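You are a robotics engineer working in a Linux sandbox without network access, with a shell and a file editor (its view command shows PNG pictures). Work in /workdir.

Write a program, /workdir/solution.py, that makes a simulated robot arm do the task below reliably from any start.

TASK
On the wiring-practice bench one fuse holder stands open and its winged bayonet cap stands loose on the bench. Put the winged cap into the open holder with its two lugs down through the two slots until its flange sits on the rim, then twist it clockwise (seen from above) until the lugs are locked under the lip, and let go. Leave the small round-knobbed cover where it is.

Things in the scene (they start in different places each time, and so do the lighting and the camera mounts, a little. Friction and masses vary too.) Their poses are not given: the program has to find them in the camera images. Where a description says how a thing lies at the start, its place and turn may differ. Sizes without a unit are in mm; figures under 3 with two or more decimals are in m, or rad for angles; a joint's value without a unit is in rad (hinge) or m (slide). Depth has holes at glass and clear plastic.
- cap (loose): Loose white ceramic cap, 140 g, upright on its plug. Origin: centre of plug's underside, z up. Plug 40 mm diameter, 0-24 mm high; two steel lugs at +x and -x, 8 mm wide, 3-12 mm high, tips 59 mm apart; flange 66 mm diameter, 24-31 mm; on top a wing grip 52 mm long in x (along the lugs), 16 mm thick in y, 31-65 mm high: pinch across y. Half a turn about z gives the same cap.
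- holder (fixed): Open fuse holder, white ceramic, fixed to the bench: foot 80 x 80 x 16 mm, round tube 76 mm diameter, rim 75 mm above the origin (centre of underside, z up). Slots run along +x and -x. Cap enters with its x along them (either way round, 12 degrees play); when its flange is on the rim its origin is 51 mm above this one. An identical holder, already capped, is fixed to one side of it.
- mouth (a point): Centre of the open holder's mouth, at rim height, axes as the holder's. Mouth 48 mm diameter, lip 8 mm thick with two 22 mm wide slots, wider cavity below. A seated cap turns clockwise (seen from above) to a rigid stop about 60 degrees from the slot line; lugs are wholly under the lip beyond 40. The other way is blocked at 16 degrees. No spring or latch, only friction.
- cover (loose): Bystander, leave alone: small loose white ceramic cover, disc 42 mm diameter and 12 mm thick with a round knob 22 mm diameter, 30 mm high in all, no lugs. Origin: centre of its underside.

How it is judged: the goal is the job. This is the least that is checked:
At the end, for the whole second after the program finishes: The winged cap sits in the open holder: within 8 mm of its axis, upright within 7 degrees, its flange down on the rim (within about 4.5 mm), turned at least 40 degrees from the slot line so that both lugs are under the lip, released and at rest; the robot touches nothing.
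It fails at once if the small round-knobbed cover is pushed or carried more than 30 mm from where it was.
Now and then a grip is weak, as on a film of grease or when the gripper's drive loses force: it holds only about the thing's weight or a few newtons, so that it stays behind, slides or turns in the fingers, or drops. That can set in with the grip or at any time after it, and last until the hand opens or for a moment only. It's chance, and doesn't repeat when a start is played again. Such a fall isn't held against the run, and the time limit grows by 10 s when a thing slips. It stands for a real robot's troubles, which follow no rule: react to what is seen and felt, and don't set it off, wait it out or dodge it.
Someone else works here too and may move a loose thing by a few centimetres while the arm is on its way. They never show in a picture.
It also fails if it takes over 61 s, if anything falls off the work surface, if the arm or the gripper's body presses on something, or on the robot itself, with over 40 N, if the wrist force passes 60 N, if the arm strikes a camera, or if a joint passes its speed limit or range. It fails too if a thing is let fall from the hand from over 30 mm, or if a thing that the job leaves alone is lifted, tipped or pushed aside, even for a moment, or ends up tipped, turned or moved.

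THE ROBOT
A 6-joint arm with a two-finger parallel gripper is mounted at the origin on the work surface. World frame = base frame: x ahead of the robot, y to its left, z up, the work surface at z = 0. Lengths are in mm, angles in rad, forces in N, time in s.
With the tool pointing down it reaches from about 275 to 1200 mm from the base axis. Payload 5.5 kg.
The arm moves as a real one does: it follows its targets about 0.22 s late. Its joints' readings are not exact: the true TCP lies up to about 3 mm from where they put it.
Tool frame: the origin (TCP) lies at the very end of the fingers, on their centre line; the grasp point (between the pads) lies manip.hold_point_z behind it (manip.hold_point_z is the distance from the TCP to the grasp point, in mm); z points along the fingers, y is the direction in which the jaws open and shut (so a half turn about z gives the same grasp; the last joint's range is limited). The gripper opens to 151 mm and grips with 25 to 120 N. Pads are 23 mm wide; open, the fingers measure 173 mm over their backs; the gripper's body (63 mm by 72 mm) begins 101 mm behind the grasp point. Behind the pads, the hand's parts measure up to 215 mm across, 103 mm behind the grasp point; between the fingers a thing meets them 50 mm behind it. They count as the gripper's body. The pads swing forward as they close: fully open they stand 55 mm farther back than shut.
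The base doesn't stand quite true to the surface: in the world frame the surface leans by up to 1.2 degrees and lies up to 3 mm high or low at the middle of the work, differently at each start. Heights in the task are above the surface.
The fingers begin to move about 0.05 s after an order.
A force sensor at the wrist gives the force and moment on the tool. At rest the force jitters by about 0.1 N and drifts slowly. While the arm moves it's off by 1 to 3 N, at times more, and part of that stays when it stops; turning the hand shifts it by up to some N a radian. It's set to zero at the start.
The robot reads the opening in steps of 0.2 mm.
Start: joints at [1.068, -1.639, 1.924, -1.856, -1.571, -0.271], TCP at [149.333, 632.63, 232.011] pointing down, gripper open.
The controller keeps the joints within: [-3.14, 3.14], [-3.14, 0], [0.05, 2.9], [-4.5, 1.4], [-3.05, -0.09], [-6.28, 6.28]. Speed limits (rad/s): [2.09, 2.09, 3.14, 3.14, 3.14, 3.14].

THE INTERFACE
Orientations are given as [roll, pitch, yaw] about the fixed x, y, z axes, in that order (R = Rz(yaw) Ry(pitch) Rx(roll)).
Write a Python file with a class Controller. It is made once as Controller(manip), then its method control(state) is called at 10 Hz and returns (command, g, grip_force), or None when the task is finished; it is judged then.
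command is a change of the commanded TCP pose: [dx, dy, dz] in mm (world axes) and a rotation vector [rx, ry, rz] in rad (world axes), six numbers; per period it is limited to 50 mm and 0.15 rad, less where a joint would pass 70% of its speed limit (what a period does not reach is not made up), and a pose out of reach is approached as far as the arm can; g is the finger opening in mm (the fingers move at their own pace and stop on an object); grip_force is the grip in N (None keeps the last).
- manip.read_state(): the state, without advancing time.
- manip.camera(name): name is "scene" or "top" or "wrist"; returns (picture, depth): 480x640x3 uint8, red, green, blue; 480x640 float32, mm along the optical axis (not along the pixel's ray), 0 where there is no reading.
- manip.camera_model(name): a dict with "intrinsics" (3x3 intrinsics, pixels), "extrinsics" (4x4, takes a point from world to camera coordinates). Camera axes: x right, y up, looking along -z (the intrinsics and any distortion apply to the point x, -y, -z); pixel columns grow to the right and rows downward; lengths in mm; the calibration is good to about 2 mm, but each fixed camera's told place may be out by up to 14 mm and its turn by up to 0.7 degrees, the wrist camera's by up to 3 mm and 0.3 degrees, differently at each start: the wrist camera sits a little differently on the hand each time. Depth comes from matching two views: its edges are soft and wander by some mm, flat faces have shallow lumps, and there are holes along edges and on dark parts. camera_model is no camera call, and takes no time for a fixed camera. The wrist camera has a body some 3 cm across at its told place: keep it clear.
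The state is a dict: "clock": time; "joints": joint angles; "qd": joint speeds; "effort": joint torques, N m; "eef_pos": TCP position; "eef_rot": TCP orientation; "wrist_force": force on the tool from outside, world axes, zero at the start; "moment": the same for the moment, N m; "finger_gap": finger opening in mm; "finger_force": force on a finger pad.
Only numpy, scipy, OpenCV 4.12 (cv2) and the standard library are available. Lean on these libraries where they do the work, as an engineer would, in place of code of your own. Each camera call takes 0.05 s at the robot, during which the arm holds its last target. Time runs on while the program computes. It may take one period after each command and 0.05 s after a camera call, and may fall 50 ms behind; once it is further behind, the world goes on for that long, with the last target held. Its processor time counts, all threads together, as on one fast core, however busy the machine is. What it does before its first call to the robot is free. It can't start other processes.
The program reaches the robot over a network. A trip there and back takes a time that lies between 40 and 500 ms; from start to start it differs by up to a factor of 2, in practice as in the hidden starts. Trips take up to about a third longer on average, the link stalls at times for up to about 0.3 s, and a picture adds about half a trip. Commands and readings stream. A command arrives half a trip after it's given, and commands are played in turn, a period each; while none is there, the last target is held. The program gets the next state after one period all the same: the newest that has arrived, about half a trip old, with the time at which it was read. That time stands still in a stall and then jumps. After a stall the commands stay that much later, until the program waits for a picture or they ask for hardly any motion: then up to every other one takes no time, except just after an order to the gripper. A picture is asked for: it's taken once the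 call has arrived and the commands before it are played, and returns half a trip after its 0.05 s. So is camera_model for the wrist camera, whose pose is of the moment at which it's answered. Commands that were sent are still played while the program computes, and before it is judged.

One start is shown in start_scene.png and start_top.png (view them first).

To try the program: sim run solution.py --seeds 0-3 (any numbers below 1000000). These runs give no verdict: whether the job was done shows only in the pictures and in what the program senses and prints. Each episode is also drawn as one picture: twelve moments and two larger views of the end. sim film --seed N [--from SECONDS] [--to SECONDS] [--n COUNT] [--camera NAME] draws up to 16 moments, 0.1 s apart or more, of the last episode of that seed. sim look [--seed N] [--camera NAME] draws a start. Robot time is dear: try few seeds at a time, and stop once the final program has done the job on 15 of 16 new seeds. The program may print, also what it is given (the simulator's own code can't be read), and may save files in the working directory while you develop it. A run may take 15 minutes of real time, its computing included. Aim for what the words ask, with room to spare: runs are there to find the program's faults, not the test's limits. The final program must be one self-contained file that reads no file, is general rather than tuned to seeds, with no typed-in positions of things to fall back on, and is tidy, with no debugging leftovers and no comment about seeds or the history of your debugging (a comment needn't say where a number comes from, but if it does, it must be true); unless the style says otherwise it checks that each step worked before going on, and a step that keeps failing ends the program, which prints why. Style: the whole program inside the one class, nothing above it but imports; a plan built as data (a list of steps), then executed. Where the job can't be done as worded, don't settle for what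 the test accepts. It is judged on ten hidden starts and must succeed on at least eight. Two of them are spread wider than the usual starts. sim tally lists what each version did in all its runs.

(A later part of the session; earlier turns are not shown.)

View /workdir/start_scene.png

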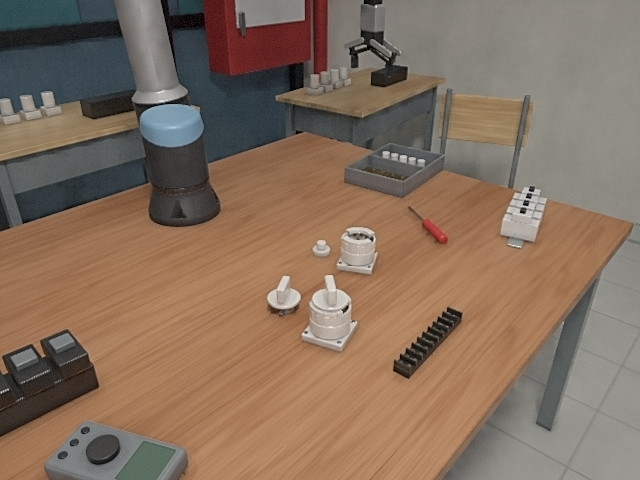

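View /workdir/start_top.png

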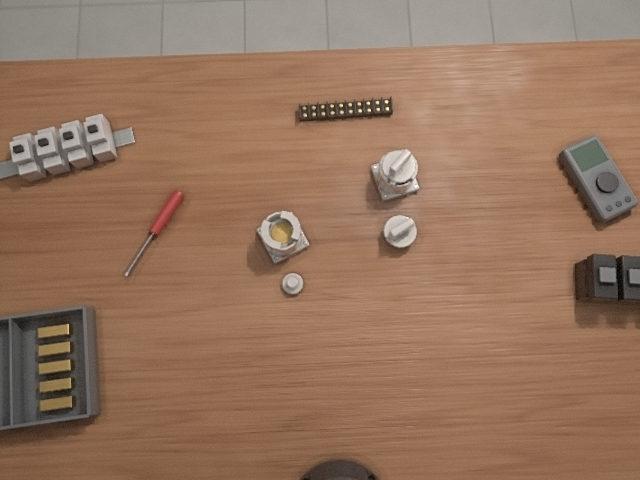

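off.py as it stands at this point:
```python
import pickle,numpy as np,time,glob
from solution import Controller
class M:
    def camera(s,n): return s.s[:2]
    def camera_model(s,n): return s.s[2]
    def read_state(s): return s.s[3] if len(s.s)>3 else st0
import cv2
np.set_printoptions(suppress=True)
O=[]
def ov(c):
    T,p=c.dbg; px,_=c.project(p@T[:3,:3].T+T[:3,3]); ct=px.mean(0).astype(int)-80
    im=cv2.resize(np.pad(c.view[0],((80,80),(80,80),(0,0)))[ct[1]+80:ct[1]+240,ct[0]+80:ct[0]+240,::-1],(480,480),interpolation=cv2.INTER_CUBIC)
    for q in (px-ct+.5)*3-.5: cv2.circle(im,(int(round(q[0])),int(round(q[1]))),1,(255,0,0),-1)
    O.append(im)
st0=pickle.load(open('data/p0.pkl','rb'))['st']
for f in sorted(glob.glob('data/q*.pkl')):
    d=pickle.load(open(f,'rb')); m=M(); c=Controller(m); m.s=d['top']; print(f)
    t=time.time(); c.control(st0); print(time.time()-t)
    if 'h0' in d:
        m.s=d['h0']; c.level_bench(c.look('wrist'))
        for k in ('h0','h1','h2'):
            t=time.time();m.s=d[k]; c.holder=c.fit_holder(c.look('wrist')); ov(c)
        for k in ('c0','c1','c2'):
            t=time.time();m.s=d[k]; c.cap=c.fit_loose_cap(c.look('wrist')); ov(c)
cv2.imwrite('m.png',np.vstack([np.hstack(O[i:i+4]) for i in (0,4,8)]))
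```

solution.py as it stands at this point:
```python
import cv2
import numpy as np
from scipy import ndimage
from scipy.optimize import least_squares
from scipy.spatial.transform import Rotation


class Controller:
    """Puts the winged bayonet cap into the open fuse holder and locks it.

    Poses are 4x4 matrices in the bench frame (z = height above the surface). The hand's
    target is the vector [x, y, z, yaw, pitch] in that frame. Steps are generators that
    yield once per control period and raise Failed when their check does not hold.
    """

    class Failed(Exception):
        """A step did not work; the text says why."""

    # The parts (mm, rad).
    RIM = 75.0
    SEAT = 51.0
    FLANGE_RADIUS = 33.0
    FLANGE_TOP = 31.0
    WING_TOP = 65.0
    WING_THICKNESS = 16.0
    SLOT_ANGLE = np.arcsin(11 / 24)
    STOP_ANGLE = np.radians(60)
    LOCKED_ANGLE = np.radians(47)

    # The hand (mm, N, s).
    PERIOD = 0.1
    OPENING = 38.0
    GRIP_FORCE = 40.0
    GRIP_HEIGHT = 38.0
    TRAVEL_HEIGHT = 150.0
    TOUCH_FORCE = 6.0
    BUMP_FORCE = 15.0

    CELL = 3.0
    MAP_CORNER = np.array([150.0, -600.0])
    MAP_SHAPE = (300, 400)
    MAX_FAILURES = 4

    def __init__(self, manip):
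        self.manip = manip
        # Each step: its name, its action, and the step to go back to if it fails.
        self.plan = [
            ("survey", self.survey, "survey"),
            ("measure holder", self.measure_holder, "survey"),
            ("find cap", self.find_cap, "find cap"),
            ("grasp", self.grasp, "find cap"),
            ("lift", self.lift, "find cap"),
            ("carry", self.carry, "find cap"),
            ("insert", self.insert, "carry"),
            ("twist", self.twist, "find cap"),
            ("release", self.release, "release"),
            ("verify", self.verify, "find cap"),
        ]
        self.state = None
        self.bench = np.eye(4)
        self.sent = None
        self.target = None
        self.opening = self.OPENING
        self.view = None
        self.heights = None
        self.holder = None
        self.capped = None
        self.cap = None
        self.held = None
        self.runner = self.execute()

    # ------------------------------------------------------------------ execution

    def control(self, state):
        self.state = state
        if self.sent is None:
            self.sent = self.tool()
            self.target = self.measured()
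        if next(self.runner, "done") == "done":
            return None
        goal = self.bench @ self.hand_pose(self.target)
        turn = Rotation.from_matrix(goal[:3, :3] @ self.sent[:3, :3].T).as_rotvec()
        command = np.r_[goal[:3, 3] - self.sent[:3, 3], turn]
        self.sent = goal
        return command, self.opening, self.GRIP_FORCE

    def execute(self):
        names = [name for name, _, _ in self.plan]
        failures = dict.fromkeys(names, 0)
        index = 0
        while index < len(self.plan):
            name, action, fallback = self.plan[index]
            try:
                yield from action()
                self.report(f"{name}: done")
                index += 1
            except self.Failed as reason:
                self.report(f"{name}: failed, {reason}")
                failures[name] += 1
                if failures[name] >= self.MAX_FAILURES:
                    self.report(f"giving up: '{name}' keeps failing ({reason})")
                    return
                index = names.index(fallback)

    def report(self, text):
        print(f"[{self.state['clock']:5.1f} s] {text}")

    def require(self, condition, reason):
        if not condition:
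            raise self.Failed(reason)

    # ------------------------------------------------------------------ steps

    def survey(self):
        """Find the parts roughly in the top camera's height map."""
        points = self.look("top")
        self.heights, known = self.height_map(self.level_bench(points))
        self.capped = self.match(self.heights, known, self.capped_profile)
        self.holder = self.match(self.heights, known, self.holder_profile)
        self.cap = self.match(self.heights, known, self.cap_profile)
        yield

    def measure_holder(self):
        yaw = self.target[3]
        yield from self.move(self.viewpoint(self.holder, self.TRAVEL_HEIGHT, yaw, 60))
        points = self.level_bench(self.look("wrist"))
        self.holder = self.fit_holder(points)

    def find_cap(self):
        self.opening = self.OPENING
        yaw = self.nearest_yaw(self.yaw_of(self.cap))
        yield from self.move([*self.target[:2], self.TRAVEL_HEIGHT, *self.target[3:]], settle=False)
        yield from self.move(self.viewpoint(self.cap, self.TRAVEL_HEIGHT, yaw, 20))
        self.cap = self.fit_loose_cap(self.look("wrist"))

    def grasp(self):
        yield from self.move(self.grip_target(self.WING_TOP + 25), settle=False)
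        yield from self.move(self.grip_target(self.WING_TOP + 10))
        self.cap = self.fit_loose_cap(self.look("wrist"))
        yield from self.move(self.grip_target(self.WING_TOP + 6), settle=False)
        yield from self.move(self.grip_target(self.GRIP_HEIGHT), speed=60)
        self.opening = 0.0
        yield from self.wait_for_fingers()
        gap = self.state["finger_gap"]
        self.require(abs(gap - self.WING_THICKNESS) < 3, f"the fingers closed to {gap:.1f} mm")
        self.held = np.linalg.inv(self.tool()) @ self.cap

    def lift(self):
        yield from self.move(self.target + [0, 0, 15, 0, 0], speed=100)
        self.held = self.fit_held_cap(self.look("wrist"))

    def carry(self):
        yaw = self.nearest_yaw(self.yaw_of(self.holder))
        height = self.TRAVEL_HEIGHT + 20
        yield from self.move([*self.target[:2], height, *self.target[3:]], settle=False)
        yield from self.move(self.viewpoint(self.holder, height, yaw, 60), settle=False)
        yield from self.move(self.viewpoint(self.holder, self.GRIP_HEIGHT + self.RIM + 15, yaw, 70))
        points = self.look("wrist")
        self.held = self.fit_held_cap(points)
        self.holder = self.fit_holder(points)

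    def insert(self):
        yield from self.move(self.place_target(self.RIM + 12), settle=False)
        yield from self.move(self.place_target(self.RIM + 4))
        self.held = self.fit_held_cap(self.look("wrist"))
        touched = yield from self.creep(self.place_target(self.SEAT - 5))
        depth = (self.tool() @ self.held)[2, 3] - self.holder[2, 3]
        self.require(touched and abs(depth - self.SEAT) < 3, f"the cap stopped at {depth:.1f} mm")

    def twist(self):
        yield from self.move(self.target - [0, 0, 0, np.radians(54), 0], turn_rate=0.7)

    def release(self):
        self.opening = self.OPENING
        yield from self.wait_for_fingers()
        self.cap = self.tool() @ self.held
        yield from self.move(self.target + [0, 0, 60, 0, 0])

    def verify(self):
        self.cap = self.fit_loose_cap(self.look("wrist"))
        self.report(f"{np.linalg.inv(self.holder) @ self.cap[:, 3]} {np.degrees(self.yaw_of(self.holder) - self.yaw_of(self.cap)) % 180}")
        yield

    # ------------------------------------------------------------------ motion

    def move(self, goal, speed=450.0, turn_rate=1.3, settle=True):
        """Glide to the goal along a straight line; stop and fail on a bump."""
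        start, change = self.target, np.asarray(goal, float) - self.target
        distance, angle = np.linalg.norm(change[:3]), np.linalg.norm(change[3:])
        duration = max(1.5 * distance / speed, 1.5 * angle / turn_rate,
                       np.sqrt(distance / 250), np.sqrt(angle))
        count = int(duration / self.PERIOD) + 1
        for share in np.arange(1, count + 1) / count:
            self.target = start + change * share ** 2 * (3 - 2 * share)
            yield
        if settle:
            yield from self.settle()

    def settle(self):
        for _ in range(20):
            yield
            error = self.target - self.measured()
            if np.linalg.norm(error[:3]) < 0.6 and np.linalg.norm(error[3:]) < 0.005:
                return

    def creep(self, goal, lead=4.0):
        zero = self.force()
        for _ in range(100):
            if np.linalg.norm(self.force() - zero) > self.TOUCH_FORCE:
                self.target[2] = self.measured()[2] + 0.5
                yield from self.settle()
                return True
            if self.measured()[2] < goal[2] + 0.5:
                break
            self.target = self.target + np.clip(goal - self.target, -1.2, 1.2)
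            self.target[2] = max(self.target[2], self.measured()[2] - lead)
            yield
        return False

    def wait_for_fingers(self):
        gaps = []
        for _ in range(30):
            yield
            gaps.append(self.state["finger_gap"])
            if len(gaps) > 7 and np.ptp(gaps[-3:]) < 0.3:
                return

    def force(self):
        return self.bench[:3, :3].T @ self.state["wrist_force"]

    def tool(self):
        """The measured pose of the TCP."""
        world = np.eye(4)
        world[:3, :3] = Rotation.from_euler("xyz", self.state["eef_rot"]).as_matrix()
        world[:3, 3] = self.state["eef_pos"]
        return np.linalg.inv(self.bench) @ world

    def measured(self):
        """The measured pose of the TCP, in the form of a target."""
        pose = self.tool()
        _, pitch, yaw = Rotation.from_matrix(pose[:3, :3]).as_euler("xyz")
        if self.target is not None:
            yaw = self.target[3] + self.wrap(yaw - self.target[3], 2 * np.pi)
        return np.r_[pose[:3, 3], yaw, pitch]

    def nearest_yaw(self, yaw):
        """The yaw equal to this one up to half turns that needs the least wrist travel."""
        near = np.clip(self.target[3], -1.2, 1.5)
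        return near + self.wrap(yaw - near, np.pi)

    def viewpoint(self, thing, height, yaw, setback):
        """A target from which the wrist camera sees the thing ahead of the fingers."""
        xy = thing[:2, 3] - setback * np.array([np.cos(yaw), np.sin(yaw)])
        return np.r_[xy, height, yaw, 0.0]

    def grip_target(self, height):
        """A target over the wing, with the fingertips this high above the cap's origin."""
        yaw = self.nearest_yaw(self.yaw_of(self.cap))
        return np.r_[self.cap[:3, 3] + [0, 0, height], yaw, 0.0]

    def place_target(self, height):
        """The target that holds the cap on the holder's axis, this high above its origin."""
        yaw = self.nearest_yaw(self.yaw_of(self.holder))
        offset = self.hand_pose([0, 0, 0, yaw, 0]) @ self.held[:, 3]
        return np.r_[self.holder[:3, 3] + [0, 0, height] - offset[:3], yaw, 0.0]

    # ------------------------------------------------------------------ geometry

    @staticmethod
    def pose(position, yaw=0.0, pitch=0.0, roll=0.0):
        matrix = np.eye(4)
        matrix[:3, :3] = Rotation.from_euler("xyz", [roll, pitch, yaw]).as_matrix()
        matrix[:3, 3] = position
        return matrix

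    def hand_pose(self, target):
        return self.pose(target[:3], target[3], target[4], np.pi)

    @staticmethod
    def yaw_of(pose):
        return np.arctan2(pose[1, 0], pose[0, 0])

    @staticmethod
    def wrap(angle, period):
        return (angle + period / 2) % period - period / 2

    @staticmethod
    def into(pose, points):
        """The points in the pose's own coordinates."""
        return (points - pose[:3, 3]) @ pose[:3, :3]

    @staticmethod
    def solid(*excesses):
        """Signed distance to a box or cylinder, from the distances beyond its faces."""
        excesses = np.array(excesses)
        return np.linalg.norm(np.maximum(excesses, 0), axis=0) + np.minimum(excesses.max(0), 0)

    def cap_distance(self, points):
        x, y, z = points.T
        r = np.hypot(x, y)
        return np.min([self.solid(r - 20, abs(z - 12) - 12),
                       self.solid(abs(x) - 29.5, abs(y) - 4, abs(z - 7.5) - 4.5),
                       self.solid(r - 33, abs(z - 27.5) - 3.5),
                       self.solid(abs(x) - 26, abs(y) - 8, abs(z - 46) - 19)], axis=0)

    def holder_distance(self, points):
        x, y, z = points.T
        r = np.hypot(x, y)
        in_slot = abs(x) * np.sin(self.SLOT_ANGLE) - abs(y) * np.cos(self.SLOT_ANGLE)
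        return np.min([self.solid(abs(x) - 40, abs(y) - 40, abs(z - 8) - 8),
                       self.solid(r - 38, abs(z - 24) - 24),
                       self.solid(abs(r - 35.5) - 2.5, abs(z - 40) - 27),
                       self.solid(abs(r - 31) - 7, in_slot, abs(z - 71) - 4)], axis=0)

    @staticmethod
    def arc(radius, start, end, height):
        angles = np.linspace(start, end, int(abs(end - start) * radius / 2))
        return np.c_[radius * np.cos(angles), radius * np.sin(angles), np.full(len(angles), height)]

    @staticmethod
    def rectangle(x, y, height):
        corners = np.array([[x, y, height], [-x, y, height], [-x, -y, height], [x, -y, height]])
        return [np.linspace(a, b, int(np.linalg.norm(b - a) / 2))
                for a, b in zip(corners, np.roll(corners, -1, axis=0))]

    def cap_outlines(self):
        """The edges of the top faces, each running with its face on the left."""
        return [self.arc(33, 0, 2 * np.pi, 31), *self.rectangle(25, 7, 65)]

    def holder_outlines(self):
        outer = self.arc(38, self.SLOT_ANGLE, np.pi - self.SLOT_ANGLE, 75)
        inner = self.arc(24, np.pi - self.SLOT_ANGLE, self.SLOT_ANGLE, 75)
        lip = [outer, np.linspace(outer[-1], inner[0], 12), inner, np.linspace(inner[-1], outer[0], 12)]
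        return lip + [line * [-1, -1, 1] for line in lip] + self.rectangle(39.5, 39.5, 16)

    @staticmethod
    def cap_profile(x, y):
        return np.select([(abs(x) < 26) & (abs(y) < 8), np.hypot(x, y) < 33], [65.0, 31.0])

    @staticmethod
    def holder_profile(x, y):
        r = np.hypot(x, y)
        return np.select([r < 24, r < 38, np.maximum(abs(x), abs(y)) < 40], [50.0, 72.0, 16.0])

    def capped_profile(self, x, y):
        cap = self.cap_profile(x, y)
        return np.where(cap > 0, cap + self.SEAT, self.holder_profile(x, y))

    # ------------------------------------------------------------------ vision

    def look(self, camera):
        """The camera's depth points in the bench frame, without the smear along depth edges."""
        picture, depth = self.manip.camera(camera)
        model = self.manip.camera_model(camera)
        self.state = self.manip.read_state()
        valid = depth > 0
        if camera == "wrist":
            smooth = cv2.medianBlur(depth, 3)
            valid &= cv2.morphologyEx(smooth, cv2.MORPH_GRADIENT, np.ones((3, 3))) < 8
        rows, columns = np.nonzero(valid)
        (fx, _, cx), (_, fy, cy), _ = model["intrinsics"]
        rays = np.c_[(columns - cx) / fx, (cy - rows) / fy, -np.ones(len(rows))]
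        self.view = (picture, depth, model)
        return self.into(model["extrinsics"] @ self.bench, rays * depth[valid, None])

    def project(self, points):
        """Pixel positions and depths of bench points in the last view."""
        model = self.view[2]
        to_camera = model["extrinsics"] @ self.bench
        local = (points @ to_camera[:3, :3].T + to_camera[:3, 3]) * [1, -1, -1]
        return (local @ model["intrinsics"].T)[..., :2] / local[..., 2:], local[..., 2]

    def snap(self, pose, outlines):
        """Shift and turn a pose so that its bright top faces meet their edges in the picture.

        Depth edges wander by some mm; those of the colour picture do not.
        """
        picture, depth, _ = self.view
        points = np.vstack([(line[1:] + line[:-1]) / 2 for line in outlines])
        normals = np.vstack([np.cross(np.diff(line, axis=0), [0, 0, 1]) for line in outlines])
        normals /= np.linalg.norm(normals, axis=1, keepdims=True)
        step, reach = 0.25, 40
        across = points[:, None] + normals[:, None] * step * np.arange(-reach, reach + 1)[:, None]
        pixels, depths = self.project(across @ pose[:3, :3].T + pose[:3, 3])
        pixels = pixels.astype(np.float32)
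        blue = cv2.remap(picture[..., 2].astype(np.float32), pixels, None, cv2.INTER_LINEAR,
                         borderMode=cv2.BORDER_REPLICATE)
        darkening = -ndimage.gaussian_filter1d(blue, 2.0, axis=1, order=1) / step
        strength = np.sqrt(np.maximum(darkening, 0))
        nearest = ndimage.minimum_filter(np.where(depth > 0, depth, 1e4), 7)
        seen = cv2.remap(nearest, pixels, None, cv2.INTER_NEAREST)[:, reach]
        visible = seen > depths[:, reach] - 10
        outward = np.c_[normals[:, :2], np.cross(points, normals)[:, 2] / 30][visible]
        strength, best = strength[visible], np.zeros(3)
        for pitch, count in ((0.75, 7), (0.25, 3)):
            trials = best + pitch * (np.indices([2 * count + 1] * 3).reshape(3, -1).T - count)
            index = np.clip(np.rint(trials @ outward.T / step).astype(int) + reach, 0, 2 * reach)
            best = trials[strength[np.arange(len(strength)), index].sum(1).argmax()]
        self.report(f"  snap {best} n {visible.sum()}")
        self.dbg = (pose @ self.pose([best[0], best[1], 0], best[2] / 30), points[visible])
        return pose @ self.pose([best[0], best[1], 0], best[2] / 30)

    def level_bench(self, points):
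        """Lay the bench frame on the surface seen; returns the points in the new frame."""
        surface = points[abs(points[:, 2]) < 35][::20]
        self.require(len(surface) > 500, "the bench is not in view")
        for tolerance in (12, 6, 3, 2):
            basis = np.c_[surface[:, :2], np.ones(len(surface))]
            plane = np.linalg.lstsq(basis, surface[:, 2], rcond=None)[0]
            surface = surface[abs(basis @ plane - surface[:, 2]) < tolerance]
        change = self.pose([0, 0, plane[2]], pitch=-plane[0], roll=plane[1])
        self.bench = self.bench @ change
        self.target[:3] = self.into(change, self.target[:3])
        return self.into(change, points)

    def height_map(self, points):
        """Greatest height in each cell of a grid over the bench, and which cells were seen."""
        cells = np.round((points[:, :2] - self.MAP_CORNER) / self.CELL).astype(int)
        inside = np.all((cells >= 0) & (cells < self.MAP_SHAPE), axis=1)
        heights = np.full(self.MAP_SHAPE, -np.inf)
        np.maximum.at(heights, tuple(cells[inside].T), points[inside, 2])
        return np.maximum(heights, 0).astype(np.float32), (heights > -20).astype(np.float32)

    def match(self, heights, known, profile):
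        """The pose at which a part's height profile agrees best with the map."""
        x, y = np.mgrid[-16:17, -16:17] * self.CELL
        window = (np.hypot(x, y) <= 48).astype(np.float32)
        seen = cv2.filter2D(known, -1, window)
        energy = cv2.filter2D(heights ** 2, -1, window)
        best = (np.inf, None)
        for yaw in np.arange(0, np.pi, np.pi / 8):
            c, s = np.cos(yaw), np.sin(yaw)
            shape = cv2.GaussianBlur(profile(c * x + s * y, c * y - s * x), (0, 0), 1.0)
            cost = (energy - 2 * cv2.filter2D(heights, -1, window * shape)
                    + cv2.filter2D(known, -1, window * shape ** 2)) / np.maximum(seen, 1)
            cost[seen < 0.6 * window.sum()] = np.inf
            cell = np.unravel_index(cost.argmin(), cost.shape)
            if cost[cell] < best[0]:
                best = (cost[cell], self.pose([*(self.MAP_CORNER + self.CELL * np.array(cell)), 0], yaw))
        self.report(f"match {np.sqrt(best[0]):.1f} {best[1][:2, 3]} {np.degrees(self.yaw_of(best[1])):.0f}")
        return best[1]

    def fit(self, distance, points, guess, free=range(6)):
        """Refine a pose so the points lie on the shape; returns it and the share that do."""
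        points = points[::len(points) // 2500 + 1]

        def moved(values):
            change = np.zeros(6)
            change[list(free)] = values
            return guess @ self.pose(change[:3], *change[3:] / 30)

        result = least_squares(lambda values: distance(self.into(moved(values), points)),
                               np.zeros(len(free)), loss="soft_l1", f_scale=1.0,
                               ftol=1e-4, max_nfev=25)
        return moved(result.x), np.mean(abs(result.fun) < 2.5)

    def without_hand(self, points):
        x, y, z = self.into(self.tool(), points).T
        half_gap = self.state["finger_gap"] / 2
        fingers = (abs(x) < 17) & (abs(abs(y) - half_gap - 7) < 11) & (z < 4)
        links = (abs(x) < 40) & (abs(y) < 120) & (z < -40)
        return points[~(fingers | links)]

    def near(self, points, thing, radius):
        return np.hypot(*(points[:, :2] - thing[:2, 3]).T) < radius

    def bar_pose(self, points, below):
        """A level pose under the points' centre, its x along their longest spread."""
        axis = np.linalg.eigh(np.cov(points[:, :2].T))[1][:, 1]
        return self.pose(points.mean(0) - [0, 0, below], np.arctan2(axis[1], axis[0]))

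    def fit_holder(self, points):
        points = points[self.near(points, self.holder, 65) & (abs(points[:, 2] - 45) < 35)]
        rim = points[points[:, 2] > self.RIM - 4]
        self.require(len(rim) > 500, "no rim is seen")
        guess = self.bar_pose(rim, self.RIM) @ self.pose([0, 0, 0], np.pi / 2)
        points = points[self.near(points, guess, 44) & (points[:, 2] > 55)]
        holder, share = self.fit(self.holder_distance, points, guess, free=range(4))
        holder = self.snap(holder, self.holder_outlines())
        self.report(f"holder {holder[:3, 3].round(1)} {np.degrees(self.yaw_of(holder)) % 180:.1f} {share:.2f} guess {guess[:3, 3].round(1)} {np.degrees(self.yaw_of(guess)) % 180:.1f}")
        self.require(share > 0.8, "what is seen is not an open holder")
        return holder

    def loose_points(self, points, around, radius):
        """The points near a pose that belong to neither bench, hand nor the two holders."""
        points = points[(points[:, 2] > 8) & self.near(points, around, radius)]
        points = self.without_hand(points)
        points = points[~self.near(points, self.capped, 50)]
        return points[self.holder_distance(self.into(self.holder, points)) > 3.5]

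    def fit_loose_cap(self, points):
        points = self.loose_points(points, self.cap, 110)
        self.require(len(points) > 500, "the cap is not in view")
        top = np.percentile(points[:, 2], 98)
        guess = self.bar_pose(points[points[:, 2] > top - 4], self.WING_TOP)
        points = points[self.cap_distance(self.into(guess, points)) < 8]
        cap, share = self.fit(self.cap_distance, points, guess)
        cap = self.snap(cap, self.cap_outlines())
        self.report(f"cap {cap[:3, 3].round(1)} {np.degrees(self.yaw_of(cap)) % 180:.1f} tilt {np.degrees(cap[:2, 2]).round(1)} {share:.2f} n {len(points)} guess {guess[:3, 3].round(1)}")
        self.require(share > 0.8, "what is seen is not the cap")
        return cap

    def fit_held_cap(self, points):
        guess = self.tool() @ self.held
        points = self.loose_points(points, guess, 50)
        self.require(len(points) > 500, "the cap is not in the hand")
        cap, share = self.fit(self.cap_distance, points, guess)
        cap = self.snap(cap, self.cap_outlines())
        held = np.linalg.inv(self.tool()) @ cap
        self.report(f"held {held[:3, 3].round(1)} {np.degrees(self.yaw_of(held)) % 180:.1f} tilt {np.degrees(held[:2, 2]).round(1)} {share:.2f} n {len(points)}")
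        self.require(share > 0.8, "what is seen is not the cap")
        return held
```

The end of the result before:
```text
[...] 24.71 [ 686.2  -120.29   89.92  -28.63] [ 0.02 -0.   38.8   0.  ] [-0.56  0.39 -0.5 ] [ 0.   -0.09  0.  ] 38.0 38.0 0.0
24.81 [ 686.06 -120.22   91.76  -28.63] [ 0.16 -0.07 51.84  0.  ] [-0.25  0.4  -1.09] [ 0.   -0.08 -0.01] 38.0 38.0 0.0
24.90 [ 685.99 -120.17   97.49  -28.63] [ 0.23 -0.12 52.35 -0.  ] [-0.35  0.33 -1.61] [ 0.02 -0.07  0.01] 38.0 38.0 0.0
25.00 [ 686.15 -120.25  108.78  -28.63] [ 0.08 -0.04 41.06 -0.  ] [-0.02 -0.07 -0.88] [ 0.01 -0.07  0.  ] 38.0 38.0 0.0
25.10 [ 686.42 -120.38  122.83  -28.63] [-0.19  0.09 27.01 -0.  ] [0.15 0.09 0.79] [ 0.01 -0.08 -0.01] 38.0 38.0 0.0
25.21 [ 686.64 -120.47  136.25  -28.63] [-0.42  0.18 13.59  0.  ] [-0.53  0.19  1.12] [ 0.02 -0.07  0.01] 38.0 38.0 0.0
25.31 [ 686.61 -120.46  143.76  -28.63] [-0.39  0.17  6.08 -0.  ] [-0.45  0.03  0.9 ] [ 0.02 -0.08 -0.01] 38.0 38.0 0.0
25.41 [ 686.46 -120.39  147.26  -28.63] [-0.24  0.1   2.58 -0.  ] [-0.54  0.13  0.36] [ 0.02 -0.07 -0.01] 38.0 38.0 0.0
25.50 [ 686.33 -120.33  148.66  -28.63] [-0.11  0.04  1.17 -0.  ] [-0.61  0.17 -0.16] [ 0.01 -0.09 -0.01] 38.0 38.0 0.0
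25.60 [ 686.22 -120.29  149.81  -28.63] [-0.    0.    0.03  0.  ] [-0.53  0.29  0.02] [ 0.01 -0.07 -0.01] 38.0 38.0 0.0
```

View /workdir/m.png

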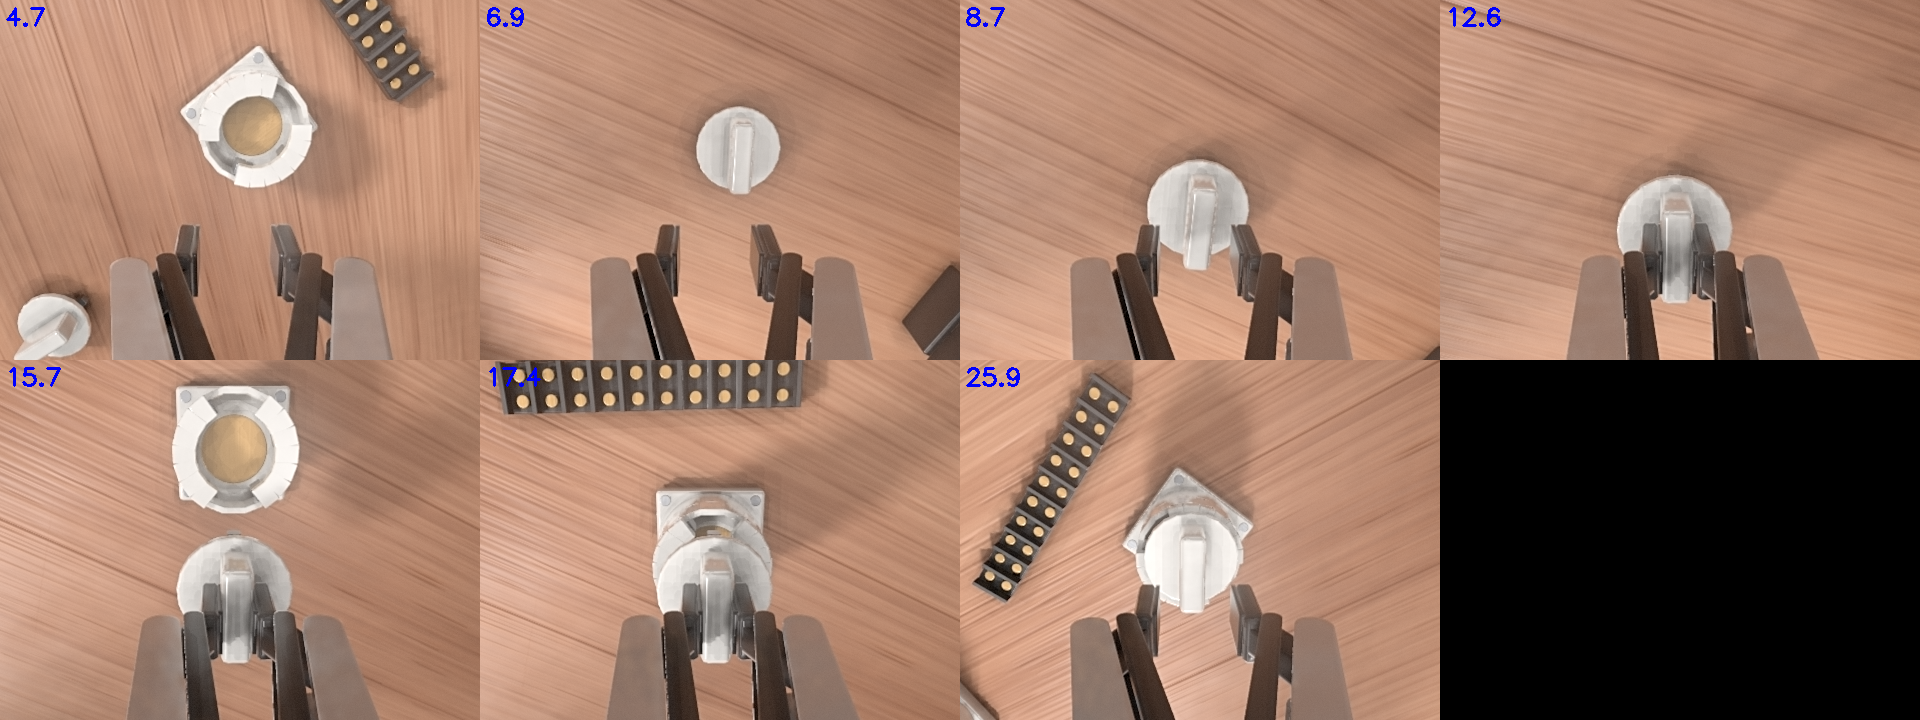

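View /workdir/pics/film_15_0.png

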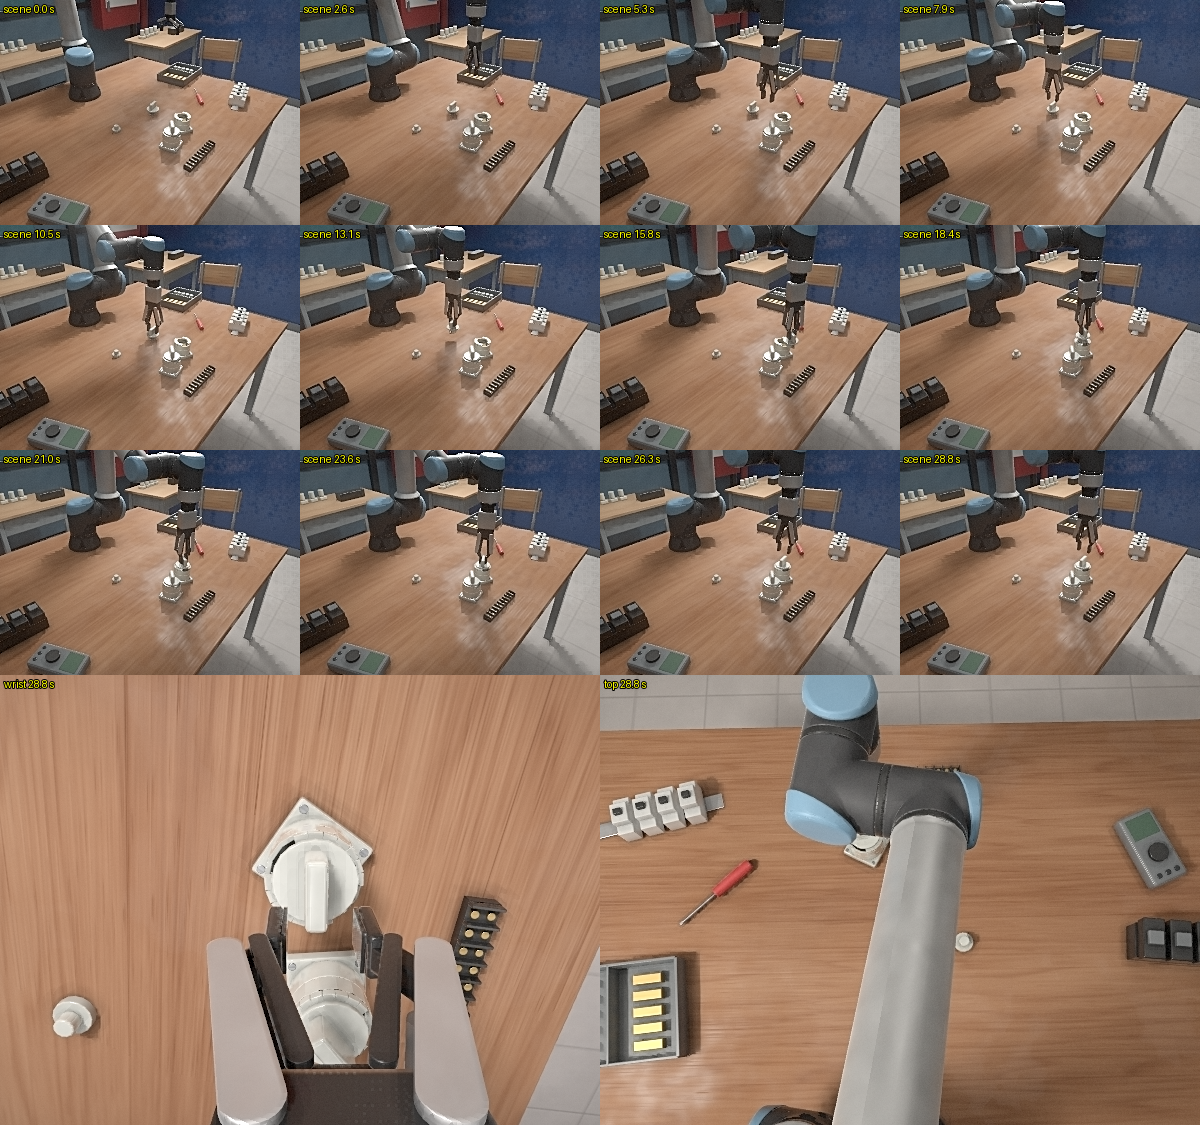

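```bash
cd /workdir; cat > off2.py <<'E'
import pickle,numpy as np,cv2
from solution import Controller
np.set_printoptions(suppress=True,precision=1)
d=pickle.load(open('data/r329248.pkl','rb'))
class M:
    def camera(s,n): return s.v['view'][:2]
    def camera_model(s,n): return s.v['view'][2]
    def read_state(s): return s.v['state']
O=[]
def ov(c):
    T,p=c.dbg; px,_=c.project(p@T[:3,:3].T+T[:3,3]); ct=px.mean(0).astype(int)-80
    im=cv2.resize(np.pad(c.view[0],((80,80),(80,80),(0,0)))[ct[1]+80:ct[1]+240,ct[0]+80:ct[0]+240,::-1],(640,640),interpolation=cv2.INTER_CUBIC)
    for q in (px-ct+.5)*4-.5: cv2.circle(im,(int(round(q[0])),int(round(q[1]))),1,(255,0,0),-1)
    O.append(im)
m=M();c=Controller(m);c.report=lambda t:None
for name,f in dict(a=lambda:[c.arc(33,0,2*np.pi,31),*c.rectangle(25,7,65)],b=lambda:[c.arc(33,0,2*np.pi,31),*c.rectangle(26,8,65)],c=lambda:[c.arc(33,0,2*np.pi,31),c.arc(33,0,2*np.pi,24),*c.rectangle(26,8,65)]).items():
  c.cap_outlines=f; O.clear()
  for i,v in enumerate(d['views'][2:]):
    m.v=v
    for k in('bench','cap','held','holder','capped','target'): setattr(c,k,v[k])
    p=c.look('wrist')
    T=c.fit_held_cap(p) if i in(2,3,4) else c.fit_loose_cap(p)
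    if i==5:T=np.linalg.inv(c.tool())@T
    print(name,i,T[:3,3],round(c.wrap(np.degrees(c.yaw_of(T)),180),1)); ov(c)
cv2.imwrite('m.png',np.vstack([np.hstack(O[:3]),np.hstack(O[3:])]))
E
python3 off2.py
```

View /workdir/m.png

```text
a 0 [ 472.3 -258.9    0. ] 25.9
a 1 [ 472.8 -259.    -0.1] 16.2
a 2 [ 0.7 -3.1 38.4] 1.4
a 3 [ 1.  -2.8 38.4] 1.6
a 4 [-0.6 -3.2 38.4] 2.5
a 5 [-1.  -4.2 98.7] 0.3
b 0 [ 472.3 -258.9    0. ] 27.3
b 1 [ 472.7 -258.8   -0.1] 24.8
b 2 [ 0.5 -3.1 38.4] -1.5
b 3 [ 0.  -3.  38.4] -1.3
b 4 [-0.6 -3.2 38.4] -0.8
b 5 [-0.5 -3.7 98.7] -6.4
c 0 [ 472.  -259.5    0. ] 27.8
c 1 [ 471.9 -259.4   -0.1] 25.3
c 2 [-0.3 -3.1 38.4] -1.5
c 3 [-0.5 -3.  38.4] -1.3
c 4 [-1.8 -3.1 38.4] -0.8
c 5 [-2.  -3.7 98.7] -6.4
```

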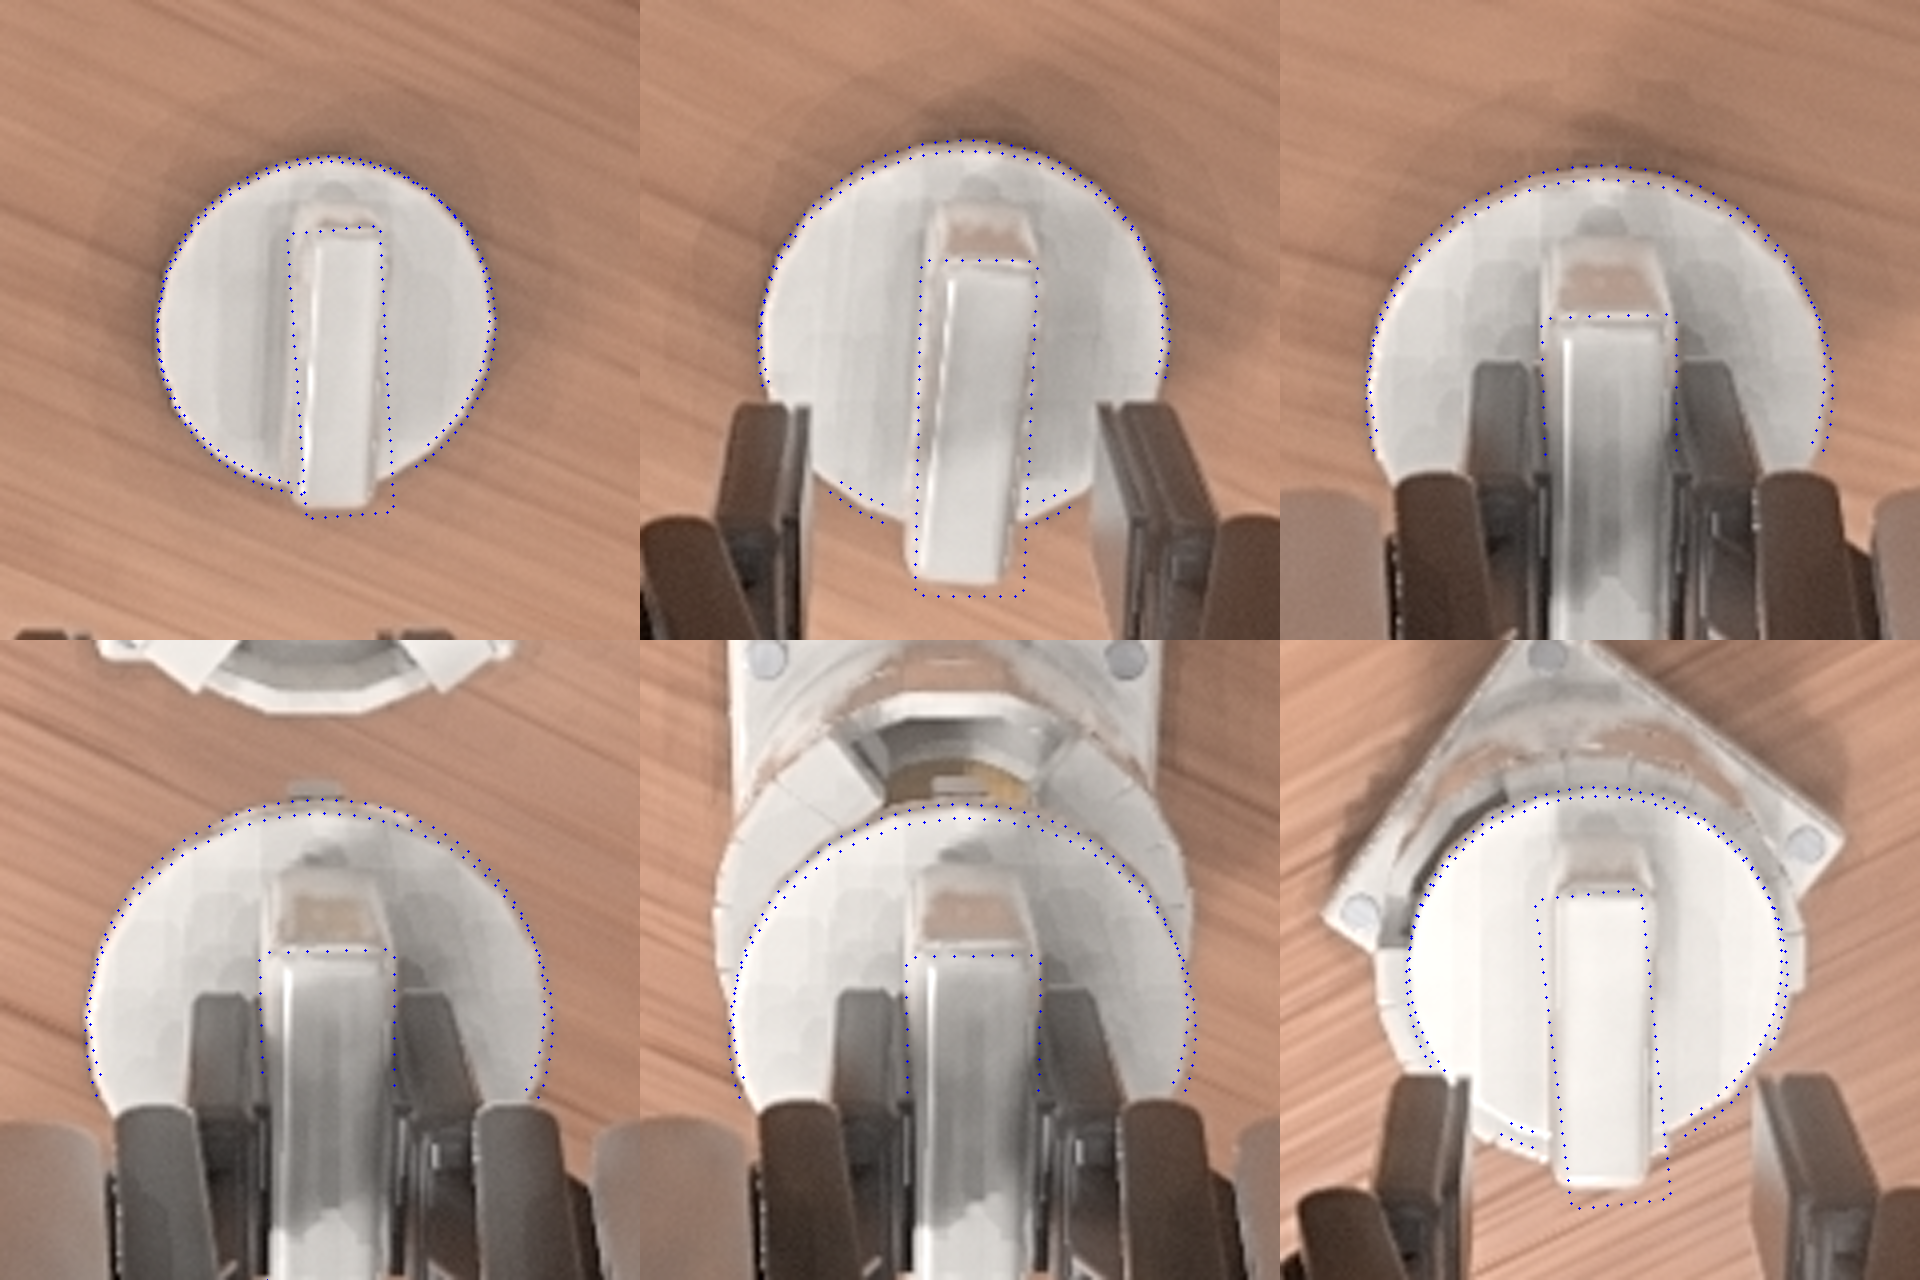

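```bash
cd /workdir; sed -i "s/dict(a=lambda.*).items/dict(a=lambda:[c.arc(33,0,2*np.pi,31),*c.rectangle(24,6,65)],b=lambda:[c.arc(33,0,2*np.pi,31),*c.rectangle(24.5,6.5,65)]).items/" off2.py; python3 off2.py; sed -i 's/rectangle(25, 7, 65)/rectangle(24, 6, 65)/' solution.py; python3 off.py | grep "] cap"
cat > solution.py <<'E'
import cv2
import numpy as np
from scipy import ndimage
from scipy.optimize import least_squares
from scipy.spatial.transform import Rotation


class Controller:
    """Puts the winged bayonet cap into the open fuse holder and locks it.

    Poses are 4x4 matrices in the bench frame (z = height above the surface). The hand's
    target is the vector [x, y, z, yaw, pitch, roll] in that frame, with zero pitch and roll
    pointing down. Steps are generators that yield once per control period and raise Failed
    when their check does not hold.
    """

    class Failed(Exception):
        """A step did not work; the text says why."""

    # The parts (mm, rad).
    RIM = 75.0
    SEAT = 51.0
    CAP_MIDDLE = 27.5
    WING_TOP = 65.0
    SLOT_ANGLE = np.arcsin(11 / 24)
    STOP_ANGLE = np.radians(60)
    LOCKED_ANGLE = np.radians(47)

    # The hand (mm, N, N m, s).
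    PERIOD = 0.1
    OPENING = 32.0
    GRIP_FORCE = 40.0
    GRIP_HEIGHT = 38.0
    TRAVEL_HEIGHT = 160.0
    CARRY_CLEARANCE = 28.0
    TOUCH_FORCE = 4.0
    TOUCH_TORQUE = 0.15
    BUMP_FORCE = 15.0

    # The grid of the height maps (mm, cells).
    CELL = 3.0
    MAP_CORNER = np.array([150.0, -600.0])
    MAP_SHAPE = (300, 400)

    MAX_FAILURES = 4

    def __init__(self, manip):
        self.manip = manip
        # Name, action, when the step is needed (None: always), where to resume if it fails.
        self.plan = [
            ("survey", self.survey, None, "survey"),
            ("find holder", self.find_holder, None, "survey"),
            ("aim", self.aim, None, "aim"),
            ("find cap", self.find_cap, self.hand_is_empty, "find cap"),
            ("grasp", self.grasp, self.hand_is_empty, "find cap"),
            ("lift", self.lift, self.cap_is_outside, "find cap"),
            ("carry", self.carry, self.cap_is_outside, "find cap"),
            ("seat", self.seat, None, "aim"),
            ("twist", self.twist, None, "find cap"),
            ("release", self.release, None, "release"),
            ("verify", self.verify, None, "find cap"),
        ]
        self.state = None
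        self.view = None
        self.bench = np.eye(4)
        self.sent = None
        self.home = None
        self.target = None
        self.opening = self.OPENING
        self.holder = None
        self.capped = None
        self.cap = None
        self.held = None        # the cap's pose in the tool frame while it is gripped
        self.jaw_centre = 0.0   # where, along tool y, the wrist camera sees the jaws meet
        self.slot_yaw = None
        self.runner = self.execute()

    # ------------------------------------------------------------------ execution

    def control(self, state):
        self.state = state
        if self.sent is None:
            self.sent = self.tool()
            self.target = self.as_target(self.sent, 0.0)
            self.home = self.target.copy()
        if next(self.runner, "done") == "done":
            return None
        goal = self.bench @ self.hand_pose(self.target)
        turn = Rotation.from_matrix(goal[:3, :3] @ self.sent[:3, :3].T).as_rotvec()
        command = np.r_[goal[:3, 3] - self.sent[:3, 3], turn]
        self.sent = goal
        return command, self.opening, self.GRIP_FORCE

    def execute(self):
        names = [step[0] for step in self.plan]
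        failures = dict.fromkeys(names, 0)
        index = 0
        while index < len(self.plan):
            name, action, needed, fallback = self.plan[index]
            index += 1
            if needed and not needed():
                continue
            try:
                yield from action()
                self.report(f"{name}: done")
            except self.Failed as reason:
                self.report(f"{name}: failed, {reason}")
                failures[name] += 1
                if failures[name] >= self.MAX_FAILURES:
                    self.report(f"giving up, '{name}' keeps failing: {reason}")
                    return
                index = names.index(fallback)

    def report(self, text):
        print(f"[{self.state['clock']:5.1f} s] {text}")

    def require(self, condition, reason):
        if not condition:
            raise self.Failed(reason)

    def hand_is_empty(self):
        return self.held is None

    def cap_is_outside(self):
        """Whether the gripped cap's lugs have yet to enter the holder."""
        x, y, z = self.into(self.holder, (self.tool() @ self.held)[:3, 3])
        return np.hypot(x, y) > 15 or z > self.RIM - 6

    # ------------------------------------------------------------------ steps

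    def survey(self):
        """Find the parts roughly in the top camera's height map."""
        if np.linalg.norm(self.target - self.home) > 1:
            yield from self.move(self.home)
        heights, known = self.height_map(self.level_bench(self.look("top")))
        self.capped = self.match(heights, known, self.capped_profile)
        self.holder = self.match(heights, known, self.holder_profile)
        self.cap = self.match(heights, known, self.cap_profile)

    def find_holder(self):
        """Measure bench and holder from close by, and correct the survey by what is found."""
        yield from self.move(self.viewpoint(self.holder, self.TRAVEL_HEIGHT, self.home[3] / 2, 60))
        holder = self.fit_holder(self.level_bench(self.look("wrist")))
        for thing in (self.cap, self.capped):
            thing[:2, 3] += holder[:2, 3] - self.holder[:2, 3]
        self.holder = holder
        self.slot_yaw = self.nearest(self.yaw_of(holder), self.target[3], np.pi)

    def aim(self):
        """Measure the holder with the hand turned as it will be for seating the cap.

        The wrist camera's mounting error is then the same for holder and gripped cap, and cancels.
        """
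        height = self.TRAVEL_HEIGHT + (0 if self.hand_is_empty() else 15)
        yield from self.rise(height)
        yield from self.move(self.viewpoint(self.holder, height, self.slot_yaw, 70))
        points = self.look("wrist")
        if self.hand_is_empty() and self.near(self.cap[None, :3, 3], self.holder, 70)[0]:
            return
        self.holder = self.fit_holder(points)

    def find_cap(self):
        """Look where the cap was last seen; failing that, look around from higher up."""
        yield from self.rise(self.TRAVEL_HEIGHT)
        yaw = self.nearest(self.yaw_of(self.cap), self.slot_yaw, np.pi)
        yield from self.move(self.viewpoint(self.cap, self.TRAVEL_HEIGHT, yaw, 30))
        try:
            self.cap = self.fit_cap(self.look("wrist"), 120)
        except self.Failed:
            yield from self.move(self.viewpoint(self.cap, 320, yaw + np.pi / 2, 10))
            self.cap = self.fit_cap(self.look("wrist"), 350)

    def grasp(self):
        """Hover over the wing until it is seen to lie between the fingers, then pinch it."""
        self.require(self.tilt_of(self.cap) < 0.7, "the cap lies on its side")
        for _ in range(3):
            hover = self.grip_target(self.WING_TOP + 12)
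            if np.linalg.norm(hover[:2] - self.target[:2]) > 40:
                yield from self.move(np.r_[hover[:2], max(hover[2], self.target[2]), hover[3:]], settle=False)
            yield from self.move(hover)
            self.cap = self.fit_cap(self.look("wrist"), 120)
            error = self.grip_target(self.WING_TOP + 12) - self.target
            if np.linalg.norm(error[:3]) < 4 and np.linalg.norm(error[3:]) < 0.15:
                break
        else:
            raise self.Failed("the cap does not stay in place")
        yield from self.move(self.grip_target(self.GRIP_HEIGHT), speed=70)
        yield from self.set_fingers(0.0)
        gap = self.state["finger_gap"]
        if not 11 < gap < 19:
            yield from self.let_go()
            raise self.Failed(f"the fingers closed to {gap:.1f} mm")
        self.held = np.linalg.inv(self.tool()) @ self.cap

    def lift(self):
        """Raise the cap a little and see that it came along; if not, put it back."""
        start, gripped = self.target, self.held
        try:
            yield from self.move(start + [0, 0, 12, 0, 0, 0], speed=60)
            self.measure_held()
            slide = np.linalg.norm(self.held[:3, 3] - gripped[:3, 3])
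            self.require(slide < 6, f"the cap slid {slide:.0f} mm in the fingers")
        except self.Failed:
            yield from self.let_go()
            raise
        self.jaw_centre = self.held[1, 3]

    def carry(self):
        """Bring the cap over the mouth, above whatever stands in the way, and measure it there."""
        goal = self.place_target(self.RIM + self.CARRY_CLEARANCE)
        path = np.linspace(self.target[:3], goal[:3], 50)
        height = goal[2] + (41 if self.near(path, self.capped, 75).any() else 0)
        yield from self.rise(height)
        yield from self.move(np.r_[goal[:2], height, goal[3:]], speed=300, settle=False)
        yield from self.move(goal) if height > goal[2] else self.settle()
        self.measure_held()

    def seat(self):
        """Lower the lugs through the slots until the flange is felt on the rim."""
        if self.cap_is_outside():
            yield from self.move(self.place_target(self.RIM + 3), speed=100, settle=False)
            goal = self.place_target(self.SEAT - 4)
        else:
            goal = self.target - [0, 0, (self.tool() @ self.held)[2, 3] - self.holder[2, 3] - self.SEAT + 4, 0, 0, 0]
        yield from self.press(goal[2] + 7, 3.5) 
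        yield from self.press(goal[2], 1.8) if not self.touched else ()
        self.measure_held()
        height = self.cap[2, 3] - self.holder[2, 3]
        self.require(height < self.SEAT + 2.5, f"the flange stopped {height - self.SEAT:.0f} mm above the rim")
E
echo
```

```text
a 0 [ 472.4 -259.1    0. ] 20.6
a 1 [ 472.6 -259.1   -0.1] 20.5
a 2 [-0.  -3.6 38.4] 1.8
a 3 [-0.3 -3.5 38.4] 2.1
a 4 [-0.6 -3.4 38.4] 1.6
a 5 [-0.7 -4.  98.7] 1.7
b 0 [ 472.3 -258.9    0. ] 20.6
b 1 [ 472.8 -259.    -0.1] 19.6
b 2 [-0.  -3.3 38.4] 2.3
b 3 [ 0.  -3.  38.4] 2.5
b 4 [-0.6 -3.2 38.4] 2.5
b 5 [-0.7 -4.  98.7] -0.2
[  9.4 s] cap [449.4  96.7   0. ] 98.4 tilt [-0.2 -0.2] 0.99 n 5103 guess [450.5  96.4  -0.2]
[ 11.1 s] cap [449.6  96.7   0.1] 97.6 tilt [-0.   0.1] 1.00 n 4723 guess [451.1  96.8  -0.2]
[ 13.0 s] cap [449.2  95.4   0. ] 97.5 tilt [0.3 0. ] 1.00 n 4567 guess [450.6  97.8  -0.2]
[  9.9 s] cap [ 473.4 -258.7    1.5] 20.8 tilt [-0.1  0.2] 0.99 n 5539 guess [ 475.  -257.2    1.2]
[ 11.4 s] cap [ 473.8 -258.     1.2] 20.6 tilt [-0.2  0.1] 0.99 n 4917 guess [ 475.  -257.1    0.9]
[ 13.4 s] cap [ 471.8 -259.6    1.2] 20.9 tilt [0.1 0.2] 1.00 n 4513 guess [ 473.  -257.7    1.1]
```

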